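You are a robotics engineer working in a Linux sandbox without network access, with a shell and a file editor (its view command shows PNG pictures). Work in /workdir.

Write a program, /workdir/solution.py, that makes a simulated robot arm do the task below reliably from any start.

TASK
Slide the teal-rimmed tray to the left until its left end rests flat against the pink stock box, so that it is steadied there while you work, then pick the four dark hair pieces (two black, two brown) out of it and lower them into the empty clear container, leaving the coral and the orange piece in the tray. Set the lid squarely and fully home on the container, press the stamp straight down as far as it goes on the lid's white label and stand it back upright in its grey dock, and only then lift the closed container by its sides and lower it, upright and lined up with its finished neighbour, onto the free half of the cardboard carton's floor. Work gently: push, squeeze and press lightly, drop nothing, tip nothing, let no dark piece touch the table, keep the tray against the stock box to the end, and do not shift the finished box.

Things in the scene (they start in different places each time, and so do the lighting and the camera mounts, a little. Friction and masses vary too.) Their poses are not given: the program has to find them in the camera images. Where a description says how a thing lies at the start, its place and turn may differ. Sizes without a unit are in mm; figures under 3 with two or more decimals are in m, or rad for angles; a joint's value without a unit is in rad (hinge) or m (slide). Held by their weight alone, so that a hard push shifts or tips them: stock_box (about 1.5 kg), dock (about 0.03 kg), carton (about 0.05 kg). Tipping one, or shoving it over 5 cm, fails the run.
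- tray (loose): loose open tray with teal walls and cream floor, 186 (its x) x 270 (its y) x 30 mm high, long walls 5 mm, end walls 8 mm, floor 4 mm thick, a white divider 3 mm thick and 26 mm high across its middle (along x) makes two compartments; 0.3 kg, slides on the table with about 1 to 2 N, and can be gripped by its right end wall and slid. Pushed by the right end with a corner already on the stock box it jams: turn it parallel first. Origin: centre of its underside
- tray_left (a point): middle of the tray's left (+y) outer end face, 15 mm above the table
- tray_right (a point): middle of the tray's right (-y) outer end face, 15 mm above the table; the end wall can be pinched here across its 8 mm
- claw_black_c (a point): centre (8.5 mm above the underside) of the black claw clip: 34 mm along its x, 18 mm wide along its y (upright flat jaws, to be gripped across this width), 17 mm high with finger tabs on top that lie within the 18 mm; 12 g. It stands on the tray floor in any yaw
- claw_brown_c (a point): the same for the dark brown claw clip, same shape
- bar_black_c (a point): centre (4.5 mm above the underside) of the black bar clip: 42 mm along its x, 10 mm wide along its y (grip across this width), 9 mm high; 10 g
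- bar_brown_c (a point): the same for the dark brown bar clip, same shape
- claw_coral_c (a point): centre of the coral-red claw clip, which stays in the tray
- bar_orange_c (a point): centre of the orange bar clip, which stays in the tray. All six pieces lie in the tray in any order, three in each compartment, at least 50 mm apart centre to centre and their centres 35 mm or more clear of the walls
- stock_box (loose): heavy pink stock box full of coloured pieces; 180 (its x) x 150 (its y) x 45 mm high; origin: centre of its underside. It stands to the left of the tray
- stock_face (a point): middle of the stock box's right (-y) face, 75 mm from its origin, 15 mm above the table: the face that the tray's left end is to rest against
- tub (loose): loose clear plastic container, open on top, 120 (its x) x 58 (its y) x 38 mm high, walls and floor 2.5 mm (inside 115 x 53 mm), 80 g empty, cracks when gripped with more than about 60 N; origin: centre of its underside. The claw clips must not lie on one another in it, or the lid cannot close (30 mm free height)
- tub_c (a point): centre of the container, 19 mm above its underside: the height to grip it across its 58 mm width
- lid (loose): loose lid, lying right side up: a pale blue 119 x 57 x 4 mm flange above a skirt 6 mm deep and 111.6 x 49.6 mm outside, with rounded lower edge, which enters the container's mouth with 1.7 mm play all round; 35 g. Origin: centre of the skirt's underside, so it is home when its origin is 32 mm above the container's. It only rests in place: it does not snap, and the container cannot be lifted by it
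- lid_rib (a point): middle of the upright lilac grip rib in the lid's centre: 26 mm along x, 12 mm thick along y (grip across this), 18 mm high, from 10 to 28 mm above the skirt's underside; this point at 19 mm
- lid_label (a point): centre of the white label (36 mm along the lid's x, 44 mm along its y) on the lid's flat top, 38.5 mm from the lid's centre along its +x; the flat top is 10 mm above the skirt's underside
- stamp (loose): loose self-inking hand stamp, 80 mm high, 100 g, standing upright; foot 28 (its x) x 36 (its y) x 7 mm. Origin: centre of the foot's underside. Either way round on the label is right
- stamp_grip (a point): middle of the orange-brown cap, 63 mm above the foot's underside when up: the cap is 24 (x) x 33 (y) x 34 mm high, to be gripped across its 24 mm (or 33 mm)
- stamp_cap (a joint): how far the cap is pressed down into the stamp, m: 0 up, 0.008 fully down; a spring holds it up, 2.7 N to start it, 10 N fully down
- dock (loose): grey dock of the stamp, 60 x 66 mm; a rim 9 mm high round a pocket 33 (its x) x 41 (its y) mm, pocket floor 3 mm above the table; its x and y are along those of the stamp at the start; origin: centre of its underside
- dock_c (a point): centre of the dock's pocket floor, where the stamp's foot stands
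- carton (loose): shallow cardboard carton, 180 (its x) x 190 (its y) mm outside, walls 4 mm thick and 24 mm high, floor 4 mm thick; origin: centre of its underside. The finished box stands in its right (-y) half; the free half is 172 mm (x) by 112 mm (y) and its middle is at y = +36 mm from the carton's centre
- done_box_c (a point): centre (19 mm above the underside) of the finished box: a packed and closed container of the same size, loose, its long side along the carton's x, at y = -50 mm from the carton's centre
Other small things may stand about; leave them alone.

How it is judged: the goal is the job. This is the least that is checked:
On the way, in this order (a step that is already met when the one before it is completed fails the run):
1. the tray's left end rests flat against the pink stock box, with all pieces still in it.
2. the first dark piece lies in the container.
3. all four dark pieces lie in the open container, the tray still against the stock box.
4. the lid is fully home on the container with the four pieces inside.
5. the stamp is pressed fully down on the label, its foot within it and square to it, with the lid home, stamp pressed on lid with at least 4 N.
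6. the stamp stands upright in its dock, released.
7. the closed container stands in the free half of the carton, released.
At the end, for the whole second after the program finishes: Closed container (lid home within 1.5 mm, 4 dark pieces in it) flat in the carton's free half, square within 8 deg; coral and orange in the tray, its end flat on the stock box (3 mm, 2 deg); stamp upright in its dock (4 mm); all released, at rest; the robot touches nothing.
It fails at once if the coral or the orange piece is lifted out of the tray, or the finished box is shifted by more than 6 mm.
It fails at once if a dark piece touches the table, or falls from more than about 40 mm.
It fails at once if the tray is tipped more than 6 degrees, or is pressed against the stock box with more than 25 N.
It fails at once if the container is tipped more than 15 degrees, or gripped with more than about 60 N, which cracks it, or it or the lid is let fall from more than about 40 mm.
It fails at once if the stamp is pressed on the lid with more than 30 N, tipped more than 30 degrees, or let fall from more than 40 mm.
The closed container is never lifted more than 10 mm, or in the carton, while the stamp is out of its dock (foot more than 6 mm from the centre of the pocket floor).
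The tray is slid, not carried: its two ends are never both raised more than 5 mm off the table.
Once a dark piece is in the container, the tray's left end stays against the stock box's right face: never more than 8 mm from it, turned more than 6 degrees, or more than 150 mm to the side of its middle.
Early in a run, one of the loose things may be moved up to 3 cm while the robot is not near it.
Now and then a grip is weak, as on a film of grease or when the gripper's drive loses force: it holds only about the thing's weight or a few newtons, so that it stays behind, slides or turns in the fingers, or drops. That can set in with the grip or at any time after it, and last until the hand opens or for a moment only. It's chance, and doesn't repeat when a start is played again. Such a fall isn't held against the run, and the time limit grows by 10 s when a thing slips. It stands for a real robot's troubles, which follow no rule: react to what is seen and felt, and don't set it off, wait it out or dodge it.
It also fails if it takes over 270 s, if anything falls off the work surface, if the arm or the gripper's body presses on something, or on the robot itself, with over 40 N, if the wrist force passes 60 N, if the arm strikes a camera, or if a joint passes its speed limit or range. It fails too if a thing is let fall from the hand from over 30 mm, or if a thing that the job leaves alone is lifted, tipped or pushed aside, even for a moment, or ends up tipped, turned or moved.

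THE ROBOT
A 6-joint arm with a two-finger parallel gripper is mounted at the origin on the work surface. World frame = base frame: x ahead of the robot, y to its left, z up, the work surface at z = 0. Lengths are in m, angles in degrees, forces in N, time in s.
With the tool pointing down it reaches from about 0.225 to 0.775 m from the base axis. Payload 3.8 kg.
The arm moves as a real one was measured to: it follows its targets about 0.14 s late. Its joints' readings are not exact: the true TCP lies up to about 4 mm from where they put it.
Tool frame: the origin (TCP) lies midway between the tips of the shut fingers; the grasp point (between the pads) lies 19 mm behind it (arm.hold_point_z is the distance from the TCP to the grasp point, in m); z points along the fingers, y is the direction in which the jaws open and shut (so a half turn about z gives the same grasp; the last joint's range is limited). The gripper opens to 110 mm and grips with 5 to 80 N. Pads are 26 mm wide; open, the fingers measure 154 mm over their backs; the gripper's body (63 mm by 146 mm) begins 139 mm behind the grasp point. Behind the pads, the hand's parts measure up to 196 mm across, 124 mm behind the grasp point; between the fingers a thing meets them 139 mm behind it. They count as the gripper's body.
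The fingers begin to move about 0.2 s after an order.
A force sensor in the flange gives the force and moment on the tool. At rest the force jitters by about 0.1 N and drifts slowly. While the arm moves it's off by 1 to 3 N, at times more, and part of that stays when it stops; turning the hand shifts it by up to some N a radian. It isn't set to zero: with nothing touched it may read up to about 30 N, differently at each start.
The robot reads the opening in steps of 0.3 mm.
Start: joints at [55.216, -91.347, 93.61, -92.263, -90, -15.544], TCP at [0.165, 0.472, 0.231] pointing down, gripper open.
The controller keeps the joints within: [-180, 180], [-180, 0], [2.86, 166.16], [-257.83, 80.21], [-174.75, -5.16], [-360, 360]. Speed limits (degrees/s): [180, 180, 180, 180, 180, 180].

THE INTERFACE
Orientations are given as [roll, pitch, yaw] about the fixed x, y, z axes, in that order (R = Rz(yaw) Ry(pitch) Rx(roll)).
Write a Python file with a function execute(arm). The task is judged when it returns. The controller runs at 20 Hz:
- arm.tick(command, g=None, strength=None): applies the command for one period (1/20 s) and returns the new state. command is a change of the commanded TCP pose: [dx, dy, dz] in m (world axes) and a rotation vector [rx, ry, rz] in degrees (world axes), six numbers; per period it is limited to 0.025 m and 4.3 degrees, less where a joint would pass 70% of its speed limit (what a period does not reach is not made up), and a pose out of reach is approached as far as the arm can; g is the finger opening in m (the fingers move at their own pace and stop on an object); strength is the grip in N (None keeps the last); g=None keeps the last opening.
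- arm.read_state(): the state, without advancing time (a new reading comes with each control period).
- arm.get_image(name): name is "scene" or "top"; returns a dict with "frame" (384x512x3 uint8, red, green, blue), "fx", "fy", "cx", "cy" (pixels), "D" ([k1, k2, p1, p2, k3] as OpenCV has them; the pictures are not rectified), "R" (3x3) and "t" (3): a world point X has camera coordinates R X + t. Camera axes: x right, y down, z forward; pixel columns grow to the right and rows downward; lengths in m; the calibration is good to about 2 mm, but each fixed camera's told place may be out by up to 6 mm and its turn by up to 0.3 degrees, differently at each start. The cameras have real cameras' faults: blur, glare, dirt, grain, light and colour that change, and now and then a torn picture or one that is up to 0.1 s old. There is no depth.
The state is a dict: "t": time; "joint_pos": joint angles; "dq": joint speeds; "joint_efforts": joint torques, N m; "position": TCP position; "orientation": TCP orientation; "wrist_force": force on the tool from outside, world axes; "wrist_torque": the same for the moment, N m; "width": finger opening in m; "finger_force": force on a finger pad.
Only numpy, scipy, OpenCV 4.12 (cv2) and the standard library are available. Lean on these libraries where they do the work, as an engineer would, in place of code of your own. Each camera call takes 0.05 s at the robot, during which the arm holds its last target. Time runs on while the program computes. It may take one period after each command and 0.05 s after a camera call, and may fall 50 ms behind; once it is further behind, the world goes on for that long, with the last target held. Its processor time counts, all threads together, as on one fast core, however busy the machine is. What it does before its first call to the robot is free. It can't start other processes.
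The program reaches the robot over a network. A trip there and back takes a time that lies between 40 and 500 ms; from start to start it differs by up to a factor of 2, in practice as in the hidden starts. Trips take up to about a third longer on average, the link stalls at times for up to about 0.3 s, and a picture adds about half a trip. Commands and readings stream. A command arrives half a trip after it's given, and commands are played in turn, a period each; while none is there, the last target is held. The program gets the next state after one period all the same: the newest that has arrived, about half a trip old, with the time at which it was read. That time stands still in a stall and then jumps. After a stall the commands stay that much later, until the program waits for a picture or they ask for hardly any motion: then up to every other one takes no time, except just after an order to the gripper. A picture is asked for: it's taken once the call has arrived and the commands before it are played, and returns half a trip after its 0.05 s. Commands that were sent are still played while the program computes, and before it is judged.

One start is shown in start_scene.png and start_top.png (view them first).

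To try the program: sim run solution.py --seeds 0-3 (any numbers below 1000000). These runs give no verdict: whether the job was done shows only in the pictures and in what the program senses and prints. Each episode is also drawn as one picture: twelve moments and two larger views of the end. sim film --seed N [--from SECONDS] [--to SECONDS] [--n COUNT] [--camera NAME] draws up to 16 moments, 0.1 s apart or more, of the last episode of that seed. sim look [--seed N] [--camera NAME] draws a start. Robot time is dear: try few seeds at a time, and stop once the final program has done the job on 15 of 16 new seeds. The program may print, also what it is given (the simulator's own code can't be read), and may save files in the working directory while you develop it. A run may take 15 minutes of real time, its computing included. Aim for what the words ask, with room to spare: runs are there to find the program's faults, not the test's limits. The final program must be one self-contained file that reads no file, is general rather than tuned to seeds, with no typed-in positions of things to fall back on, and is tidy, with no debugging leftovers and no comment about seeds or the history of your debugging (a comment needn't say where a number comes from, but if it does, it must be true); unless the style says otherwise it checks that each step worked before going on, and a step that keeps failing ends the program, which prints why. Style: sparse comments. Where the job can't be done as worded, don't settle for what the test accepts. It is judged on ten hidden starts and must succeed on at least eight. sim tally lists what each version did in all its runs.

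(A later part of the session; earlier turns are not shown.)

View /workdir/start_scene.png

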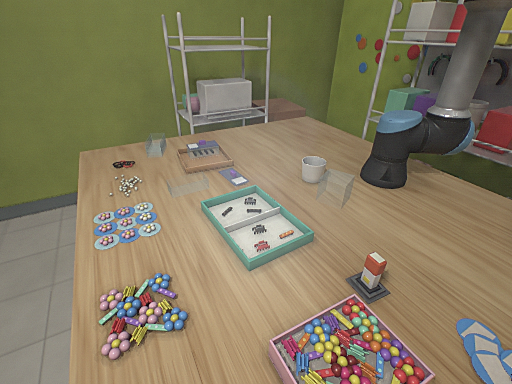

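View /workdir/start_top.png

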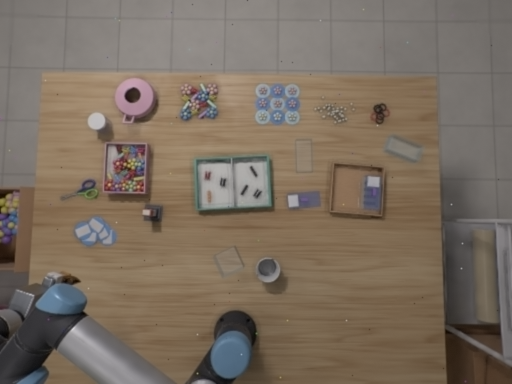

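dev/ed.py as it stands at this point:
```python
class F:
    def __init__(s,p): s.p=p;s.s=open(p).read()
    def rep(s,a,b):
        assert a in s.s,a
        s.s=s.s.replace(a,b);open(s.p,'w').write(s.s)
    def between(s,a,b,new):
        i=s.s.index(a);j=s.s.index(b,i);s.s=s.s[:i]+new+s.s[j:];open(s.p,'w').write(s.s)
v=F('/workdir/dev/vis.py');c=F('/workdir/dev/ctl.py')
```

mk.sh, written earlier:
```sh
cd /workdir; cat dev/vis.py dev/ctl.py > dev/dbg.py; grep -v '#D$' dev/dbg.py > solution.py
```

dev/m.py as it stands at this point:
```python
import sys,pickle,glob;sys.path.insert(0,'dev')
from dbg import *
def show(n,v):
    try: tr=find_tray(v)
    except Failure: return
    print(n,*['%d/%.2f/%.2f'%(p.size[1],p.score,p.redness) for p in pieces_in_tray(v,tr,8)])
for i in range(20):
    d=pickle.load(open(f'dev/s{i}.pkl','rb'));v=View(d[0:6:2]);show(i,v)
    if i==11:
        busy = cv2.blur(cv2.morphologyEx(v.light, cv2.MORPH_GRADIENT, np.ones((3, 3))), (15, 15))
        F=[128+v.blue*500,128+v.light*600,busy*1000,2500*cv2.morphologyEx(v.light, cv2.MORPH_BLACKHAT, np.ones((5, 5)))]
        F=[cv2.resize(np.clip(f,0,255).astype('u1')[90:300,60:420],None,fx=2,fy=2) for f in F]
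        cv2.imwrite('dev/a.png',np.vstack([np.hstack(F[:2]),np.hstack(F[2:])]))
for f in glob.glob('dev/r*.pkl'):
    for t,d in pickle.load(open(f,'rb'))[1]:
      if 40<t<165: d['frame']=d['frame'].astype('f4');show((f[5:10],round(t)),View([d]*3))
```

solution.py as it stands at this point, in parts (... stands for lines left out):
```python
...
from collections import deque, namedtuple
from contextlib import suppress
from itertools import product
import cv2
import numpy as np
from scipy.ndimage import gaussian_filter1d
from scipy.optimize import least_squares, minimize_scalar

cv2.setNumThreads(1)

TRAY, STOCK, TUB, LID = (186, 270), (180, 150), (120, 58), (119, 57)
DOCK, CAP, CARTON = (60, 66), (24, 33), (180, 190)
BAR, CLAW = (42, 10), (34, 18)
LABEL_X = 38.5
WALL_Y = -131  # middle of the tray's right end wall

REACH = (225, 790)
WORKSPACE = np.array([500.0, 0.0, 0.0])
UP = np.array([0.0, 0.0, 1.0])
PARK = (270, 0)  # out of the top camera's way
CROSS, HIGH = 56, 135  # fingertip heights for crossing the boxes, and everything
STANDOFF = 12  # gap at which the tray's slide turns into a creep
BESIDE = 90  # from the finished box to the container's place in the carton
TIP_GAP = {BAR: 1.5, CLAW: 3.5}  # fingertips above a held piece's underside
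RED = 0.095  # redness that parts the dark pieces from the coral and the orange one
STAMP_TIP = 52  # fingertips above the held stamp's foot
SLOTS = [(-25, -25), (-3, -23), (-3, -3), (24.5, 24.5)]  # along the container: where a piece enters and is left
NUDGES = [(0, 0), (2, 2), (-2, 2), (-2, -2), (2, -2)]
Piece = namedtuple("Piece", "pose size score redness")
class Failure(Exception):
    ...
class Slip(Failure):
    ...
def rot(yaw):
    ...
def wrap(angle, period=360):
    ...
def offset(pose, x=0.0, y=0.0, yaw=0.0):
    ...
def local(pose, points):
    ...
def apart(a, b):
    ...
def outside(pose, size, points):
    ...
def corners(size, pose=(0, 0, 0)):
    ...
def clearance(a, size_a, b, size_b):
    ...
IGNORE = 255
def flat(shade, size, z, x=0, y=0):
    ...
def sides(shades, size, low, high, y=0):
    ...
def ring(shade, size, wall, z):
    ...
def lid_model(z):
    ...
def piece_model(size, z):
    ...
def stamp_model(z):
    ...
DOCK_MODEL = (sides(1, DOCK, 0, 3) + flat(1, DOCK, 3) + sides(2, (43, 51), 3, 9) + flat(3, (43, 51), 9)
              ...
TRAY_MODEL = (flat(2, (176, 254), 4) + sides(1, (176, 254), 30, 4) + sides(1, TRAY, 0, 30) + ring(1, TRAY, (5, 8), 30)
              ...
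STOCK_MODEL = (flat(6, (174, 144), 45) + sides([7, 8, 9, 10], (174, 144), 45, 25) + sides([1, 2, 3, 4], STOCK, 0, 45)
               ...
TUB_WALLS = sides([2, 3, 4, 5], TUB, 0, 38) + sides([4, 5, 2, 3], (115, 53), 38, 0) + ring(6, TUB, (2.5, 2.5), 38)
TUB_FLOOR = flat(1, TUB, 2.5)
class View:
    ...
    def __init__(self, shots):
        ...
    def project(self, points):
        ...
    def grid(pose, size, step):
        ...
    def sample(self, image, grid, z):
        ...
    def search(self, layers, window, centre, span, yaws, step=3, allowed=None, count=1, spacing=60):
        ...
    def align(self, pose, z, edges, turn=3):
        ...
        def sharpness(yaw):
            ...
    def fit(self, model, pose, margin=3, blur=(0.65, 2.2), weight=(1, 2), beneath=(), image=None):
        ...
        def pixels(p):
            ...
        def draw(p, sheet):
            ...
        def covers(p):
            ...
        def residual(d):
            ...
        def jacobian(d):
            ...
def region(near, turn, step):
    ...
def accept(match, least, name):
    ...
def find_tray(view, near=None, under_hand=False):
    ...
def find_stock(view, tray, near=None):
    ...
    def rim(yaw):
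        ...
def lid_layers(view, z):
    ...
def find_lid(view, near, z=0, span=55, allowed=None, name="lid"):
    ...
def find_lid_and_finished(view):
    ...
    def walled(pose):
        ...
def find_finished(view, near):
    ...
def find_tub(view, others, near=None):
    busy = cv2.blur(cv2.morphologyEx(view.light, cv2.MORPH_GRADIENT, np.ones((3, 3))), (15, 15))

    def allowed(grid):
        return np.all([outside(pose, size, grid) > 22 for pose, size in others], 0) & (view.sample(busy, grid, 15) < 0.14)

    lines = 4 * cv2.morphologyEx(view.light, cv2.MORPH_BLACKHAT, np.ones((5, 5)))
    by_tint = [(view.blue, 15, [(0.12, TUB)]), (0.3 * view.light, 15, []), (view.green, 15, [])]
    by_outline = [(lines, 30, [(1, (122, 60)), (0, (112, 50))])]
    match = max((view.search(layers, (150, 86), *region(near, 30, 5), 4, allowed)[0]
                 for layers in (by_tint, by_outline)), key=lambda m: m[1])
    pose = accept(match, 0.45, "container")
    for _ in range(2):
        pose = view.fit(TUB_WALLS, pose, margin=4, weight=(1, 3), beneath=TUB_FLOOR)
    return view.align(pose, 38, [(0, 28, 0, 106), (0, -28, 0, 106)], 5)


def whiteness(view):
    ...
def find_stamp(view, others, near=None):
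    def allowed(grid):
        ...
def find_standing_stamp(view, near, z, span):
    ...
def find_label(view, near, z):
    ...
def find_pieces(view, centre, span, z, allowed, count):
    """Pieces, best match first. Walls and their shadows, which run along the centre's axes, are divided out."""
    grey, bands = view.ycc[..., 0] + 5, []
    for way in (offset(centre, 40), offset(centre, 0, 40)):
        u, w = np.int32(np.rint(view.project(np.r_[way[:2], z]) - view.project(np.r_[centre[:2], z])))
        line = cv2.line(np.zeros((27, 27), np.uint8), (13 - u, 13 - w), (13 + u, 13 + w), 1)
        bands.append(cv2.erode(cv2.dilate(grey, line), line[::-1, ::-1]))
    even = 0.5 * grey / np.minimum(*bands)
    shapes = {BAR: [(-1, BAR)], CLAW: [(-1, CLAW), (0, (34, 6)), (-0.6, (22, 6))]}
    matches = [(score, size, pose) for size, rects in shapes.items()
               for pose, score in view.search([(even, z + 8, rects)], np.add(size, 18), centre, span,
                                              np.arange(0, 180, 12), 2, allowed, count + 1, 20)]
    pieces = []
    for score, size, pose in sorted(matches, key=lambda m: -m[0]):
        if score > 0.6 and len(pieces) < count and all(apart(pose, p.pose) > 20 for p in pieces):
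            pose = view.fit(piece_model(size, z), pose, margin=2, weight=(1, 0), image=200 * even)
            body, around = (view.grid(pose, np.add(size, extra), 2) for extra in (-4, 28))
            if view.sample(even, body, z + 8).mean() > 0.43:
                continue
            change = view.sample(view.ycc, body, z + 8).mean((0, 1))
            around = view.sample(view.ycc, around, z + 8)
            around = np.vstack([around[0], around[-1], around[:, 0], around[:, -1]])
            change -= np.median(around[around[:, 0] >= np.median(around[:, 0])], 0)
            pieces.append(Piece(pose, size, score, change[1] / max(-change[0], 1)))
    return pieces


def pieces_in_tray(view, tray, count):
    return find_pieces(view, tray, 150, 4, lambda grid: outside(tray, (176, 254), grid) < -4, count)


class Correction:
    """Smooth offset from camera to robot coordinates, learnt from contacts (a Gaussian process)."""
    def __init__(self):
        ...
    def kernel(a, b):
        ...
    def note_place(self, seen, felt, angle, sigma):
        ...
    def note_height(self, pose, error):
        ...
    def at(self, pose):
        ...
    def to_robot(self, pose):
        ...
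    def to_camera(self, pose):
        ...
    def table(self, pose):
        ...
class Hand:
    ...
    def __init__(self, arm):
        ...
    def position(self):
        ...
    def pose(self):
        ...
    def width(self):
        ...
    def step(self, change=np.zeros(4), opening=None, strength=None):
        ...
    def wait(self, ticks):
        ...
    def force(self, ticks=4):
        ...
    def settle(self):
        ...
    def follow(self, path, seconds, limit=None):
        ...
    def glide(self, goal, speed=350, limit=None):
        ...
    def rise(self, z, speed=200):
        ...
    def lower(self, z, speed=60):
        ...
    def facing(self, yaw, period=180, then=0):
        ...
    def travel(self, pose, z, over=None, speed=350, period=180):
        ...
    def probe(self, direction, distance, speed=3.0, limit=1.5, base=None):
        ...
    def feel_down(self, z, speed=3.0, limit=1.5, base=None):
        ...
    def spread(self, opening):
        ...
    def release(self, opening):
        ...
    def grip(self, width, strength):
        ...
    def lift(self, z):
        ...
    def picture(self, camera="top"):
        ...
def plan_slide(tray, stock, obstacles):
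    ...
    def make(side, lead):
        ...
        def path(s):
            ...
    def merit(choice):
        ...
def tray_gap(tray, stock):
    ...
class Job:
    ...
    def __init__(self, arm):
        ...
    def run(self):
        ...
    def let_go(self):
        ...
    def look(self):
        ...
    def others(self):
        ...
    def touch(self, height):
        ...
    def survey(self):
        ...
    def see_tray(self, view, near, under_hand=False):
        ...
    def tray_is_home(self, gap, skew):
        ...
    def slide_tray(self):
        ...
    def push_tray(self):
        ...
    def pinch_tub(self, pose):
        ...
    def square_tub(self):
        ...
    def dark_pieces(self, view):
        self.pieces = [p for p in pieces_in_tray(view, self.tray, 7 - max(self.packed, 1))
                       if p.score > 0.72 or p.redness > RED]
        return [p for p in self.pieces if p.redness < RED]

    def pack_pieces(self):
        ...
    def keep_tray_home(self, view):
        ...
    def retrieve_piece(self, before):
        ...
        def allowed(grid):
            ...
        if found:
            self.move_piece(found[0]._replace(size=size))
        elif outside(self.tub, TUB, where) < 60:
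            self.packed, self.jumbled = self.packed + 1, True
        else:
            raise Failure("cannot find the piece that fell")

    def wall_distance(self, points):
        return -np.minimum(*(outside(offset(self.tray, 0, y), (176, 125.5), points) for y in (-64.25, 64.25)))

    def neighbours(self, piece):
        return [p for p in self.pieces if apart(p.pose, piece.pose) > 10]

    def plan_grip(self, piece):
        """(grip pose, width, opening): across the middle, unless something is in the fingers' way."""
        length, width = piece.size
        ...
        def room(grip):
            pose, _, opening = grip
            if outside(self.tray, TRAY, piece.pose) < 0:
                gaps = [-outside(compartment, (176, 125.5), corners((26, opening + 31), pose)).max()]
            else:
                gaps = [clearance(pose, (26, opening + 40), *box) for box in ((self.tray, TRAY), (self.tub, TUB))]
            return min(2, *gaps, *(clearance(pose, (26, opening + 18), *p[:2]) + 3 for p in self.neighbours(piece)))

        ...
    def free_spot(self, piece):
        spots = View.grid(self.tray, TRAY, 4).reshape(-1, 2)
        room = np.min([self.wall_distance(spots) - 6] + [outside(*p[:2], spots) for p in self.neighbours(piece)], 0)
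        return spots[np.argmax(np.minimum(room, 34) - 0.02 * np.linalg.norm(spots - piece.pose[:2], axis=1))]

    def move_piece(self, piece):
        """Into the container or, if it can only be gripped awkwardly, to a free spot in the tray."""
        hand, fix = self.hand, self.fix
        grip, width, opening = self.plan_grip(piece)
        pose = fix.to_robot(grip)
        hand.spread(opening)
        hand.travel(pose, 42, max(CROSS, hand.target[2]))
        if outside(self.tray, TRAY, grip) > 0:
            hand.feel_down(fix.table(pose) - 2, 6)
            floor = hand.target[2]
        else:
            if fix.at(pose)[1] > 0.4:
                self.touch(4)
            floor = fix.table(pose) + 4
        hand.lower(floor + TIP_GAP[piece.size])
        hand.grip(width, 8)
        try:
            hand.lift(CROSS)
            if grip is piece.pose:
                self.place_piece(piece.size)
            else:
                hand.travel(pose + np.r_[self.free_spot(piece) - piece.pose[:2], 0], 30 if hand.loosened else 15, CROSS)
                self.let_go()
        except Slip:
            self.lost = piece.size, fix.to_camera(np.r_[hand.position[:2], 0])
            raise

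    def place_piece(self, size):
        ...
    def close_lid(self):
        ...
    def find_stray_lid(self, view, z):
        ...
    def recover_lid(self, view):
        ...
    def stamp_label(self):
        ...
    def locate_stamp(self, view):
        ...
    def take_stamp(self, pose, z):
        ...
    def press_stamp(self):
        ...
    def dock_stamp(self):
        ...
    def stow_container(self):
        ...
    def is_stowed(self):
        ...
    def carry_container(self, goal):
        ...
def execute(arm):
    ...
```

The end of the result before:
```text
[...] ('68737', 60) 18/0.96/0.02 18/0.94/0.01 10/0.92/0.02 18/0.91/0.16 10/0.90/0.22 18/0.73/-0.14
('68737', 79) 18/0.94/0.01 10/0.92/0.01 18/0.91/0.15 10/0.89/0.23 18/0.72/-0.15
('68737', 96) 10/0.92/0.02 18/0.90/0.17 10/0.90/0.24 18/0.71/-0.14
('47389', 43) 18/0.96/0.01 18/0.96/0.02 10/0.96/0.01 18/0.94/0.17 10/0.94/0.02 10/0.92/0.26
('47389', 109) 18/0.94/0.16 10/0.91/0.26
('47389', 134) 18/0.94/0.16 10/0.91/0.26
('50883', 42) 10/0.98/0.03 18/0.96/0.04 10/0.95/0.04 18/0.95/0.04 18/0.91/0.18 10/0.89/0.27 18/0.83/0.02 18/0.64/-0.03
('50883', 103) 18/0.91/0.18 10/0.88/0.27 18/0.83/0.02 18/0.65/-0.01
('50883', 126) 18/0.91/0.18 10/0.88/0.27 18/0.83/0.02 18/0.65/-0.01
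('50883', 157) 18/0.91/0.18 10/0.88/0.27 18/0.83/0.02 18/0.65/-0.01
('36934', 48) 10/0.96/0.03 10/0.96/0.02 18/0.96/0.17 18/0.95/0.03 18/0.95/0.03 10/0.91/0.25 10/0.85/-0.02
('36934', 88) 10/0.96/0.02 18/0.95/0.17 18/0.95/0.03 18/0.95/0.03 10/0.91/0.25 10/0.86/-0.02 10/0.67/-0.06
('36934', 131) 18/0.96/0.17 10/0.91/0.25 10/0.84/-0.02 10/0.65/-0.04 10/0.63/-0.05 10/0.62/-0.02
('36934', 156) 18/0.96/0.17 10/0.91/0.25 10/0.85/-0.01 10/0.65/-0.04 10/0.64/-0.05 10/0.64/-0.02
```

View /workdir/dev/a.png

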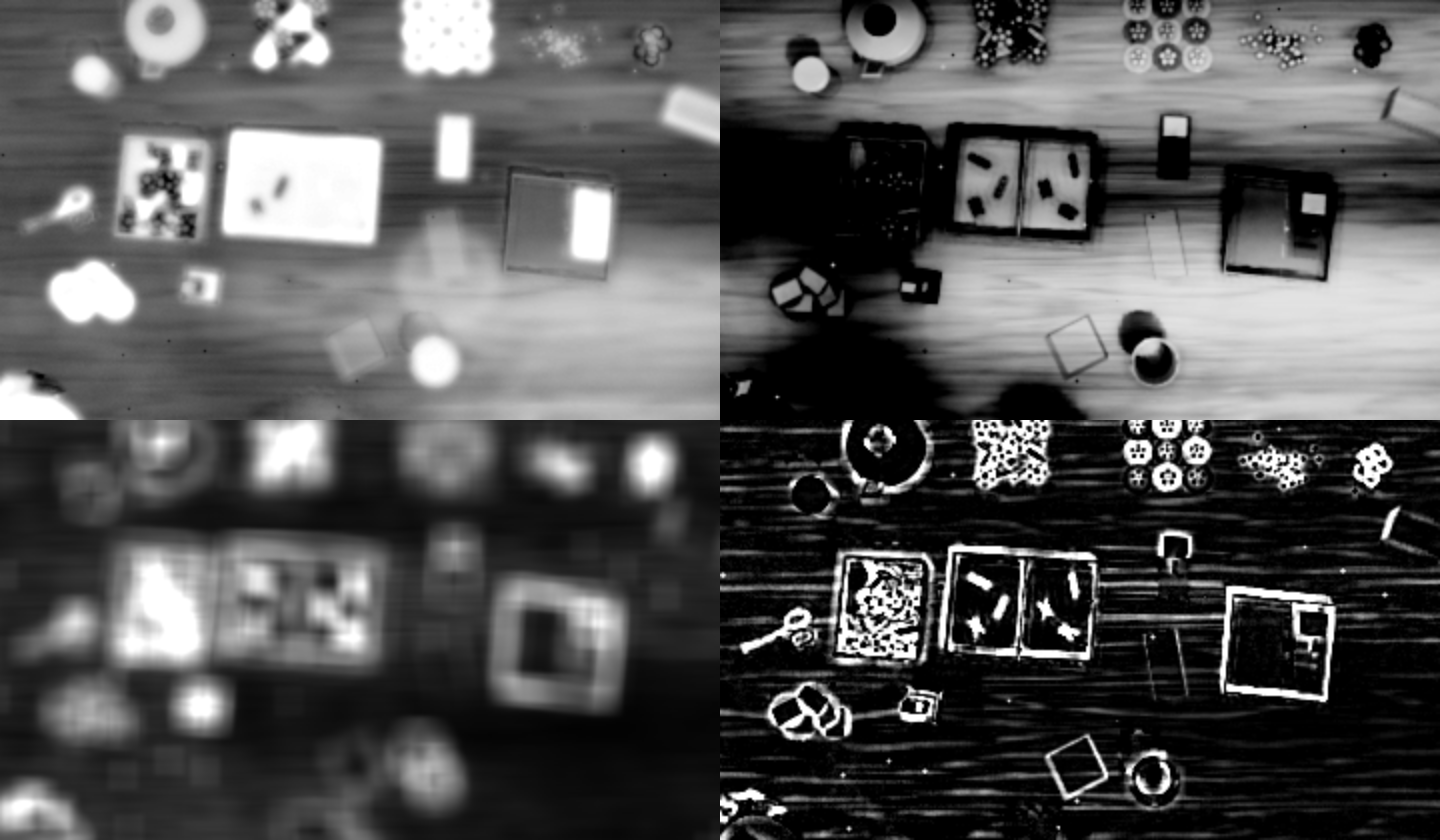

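```bash
cd /workdir/dev; python3 - <<'E'
from ed import *
v.rep("    return find_pieces(view, tray, 150, 4, lambda grid: outside(tray, (176, 254), grid) < -4, count)","    return find_pieces(view, tray, 135, 4, lambda grid: wall_distance(tray, grid) > 19, count)")
v.rep("def pieces_in_tray",'''def wall_distance(tray, points):
    return -np.minimum(*(outside(offset(tray, 0, y), COMPARTMENT, points) for y in (-64.25, 64.25)))


def pieces_in_tray''')
v.rep("BAR, CLAW = (42, 10), (34, 18)","BAR, CLAW, COMPARTMENT = (42, 10), (34, 18), (176, 125.5)")
v.rep(".mean() > 0.43",".mean() > 0.46")
c.between("    def wall_distance","    def neighbours","")
c.rep("self.wall_distance(spots)","wall_distance(self.tray, spots)");c.rep("compartment, (176, 125.5)","compartment, COMPARTMENT")
c.rep("p.score > 0.72 or","p.score > 0.76 or")
c.rep("fix.to_camera(np.r_[hand.position[:2], 0])\n            raise","fix.to_camera(np.r_[hand.position[:2], self.tray[2]])\n            raise")
v.between("    busy = cv2.blur(cv2.morph","    pose = accept(match, 0.45, \"container\")",'''    busy = cv2.blur(cv2.morphologyEx(view.light, cv2.MORPH_GRADIENT, np.ones((3, 3))), (9, 9))
    busy = cv2.dilate(busy, np.ones((13, 5)))

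    def allowed(grid):
        free = np.all([outside(pose, size, grid) > 22 for pose, size in others], 0)
        return free & (view.sample(busy, grid, 15) < 0.15)

    tint = cv2.GaussianBlur(view.blue, (0, 0), 1) - cv2.GaussianBlur(view.blue, (0, 0), 5)
    lines = cv2.morphologyEx(view.light, cv2.MORPH_BLACKHAT, np.ones((1, 5)))
    by_area = [(2 * view.blue, 15, [(0.24, TUB)]), (0.4 * view.light, 15, []), (2 * view.green, 15, [])]
    by_outline = [(8 * tint, 15, [(-0.1, (150, 88)), (0.12, TUB), (0.06, (86, 24))]),
                  (5 * np.minimum(lines, 0.03), 30, [(0.15, (120, 62)), (0, (120, 50))])]
    match = max((view.search(layers, (150, 86), *region(near, 30, 5), 4, allowed)[0]
                 for layers in (by_area, by_outline)), key=lambda m: m[1])
''')
E
cd ..; sh dev/mk.sh; cat > dev/m.py <<'E'
import sys,pickle,glob;sys.path.insert(0,'dev')
from dbg import *
np.set_printoptions(precision=0,suppress=True,linewidth=220)
S=View.search
for i in range(20):
    View.search=S
    d=pickle.load(open(f'dev/s{i}.pkl','rb'));v=View(d[0:6:2]);lid,fin=find_lid_and_finished(v);tr=find_tray(v);st=find_stock(v,tr)
    def s2(s,*a):
        r=S(s,*a,count=2);print(*['%s %.2f'%(p[:2],k) for p,k in r],end=' | ');return r
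    View.search=s2
    print(i,find_tub(v,[(tr,TRAY),(st,STOCK),(lid,LID),(offset(fin,0,50),CARTON)]))
E
OMP_NUM_THREADS=1 python3 dev/m.py
```

```text
[ 412. -120.] 0.90 [260.  12.] 0.59 | [ 412. -120.] 0.76 [704. 292.] 0.59 | 0 [ 412. -120.   -4.]
[ 432. -240.] 0.86 [244.  36.] 0.61 | [ 464. -152.] 0.70 [ 436. -240.] 0.69 | 1 [ 434. -240.    0.]
[ 628. -128.] 0.86 [252.  48.] 0.61 | [ 624. -128.] 0.71 [ 468. -228.] 0.54 | 2 [ 626. -129.    8.]
[ 608. -236.] 0.85 [244.  28.] 0.58 | [ 604. -236.] 0.72 [356. 372.] 0.55 | 3 [ 605. -238.   -1.]
[ 412. -248.] 0.85 [244.  44.] 0.60 | [ 416. -248.] 0.68 [572. 264.] 0.50 | 4 [ 414. -251.    5.]
[440. -88.] 0.90 [356. 484.] 0.61 | [444. -88.] 0.85 [344. 376.] 0.58 | 5 [443. -86.  -8.]
[ 656. -188.] 0.88 [236.  40.] 0.60 | [ 648. -188.] 0.83 [ 684. -280.] 0.53 | 6 [ 655. -189.    8.]
[ 440. -136.] 0.86 [232.  40.] 0.60 | [ 444. -136.] 0.77 [ 512. -212.] 0.51 | 7 [ 443. -137.  -11.]
[ 664. -168.] 0.69 [244.  20.] 0.61 | [ 660. -168.] 0.71 [ 504. -188.] 0.52 | 8 [ 669. -168.   -3.]
[ 604. -132.] 0.87 [168. 448.] 0.62 | [ 604. -132.] 0.72 [244.  48.] 0.49 | 9 [ 603. -132.   -9.]
[ 628. -132.] 0.86 [248.  28.] 0.61 | [ 624. -132.] 0.71 [724. 260.] 0.51 | 10 [ 626. -131.   -3.]
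[ 316. -188.] 0.57 [ 216. -112.] 0.56 | [ 424. -136.] 0.77 [660. -76.] 0.56 | 11 [ 428. -137.    9.]
[ 576. -132.] 0.91 [232.  48.] 0.59 | [ 576. -132.] 0.81 [ 516. -556.] 0.58 | 12 [ 576. -133.   -9.]
[ 424. -220.] 0.84 [244.  48.] 0.63 | [ 428. -220.] 0.74 [312. 380.] 0.50 | 13 [ 427. -221.   11.]
[ 556. -252.] 0.85 [240.  52.] 0.63 | [ 552. -252.] 0.80 [504. 232.] 0.55 | 14 [ 553. -254.    7.]
[ 584. -152.] 0.90 [236.  44.] 0.62 | [ 584. -152.] 0.78 [240.  44.] 0.50 | 15 [ 584. -154.   11.]
[ 524. -180.] 0.86 [244.  48.] 0.62 | [ 524. -180.] 0.81 [540. 252.] 0.64 | 16 [ 522. -181.  -10.]
[ 620. -132.] 0.87 [240.  32.] 0.63 | [ 620. -132.] 0.75 [ 452. -224.] 0.59 | 17 [ 621. -134.   -1.]
[ 444. -128.] 0.83 [244.  48.] 0.63 | [ 452. -128.] 0.81 [244.  48.] 0.53 | 18 [ 450. -127.   -8.]
[ 620. -144.] 0.90 [244.  52.] 0.60 | [ 624. -144.] 0.83 [584. -72.] 0.57 | 19 [ 623. -146.    8.]
```

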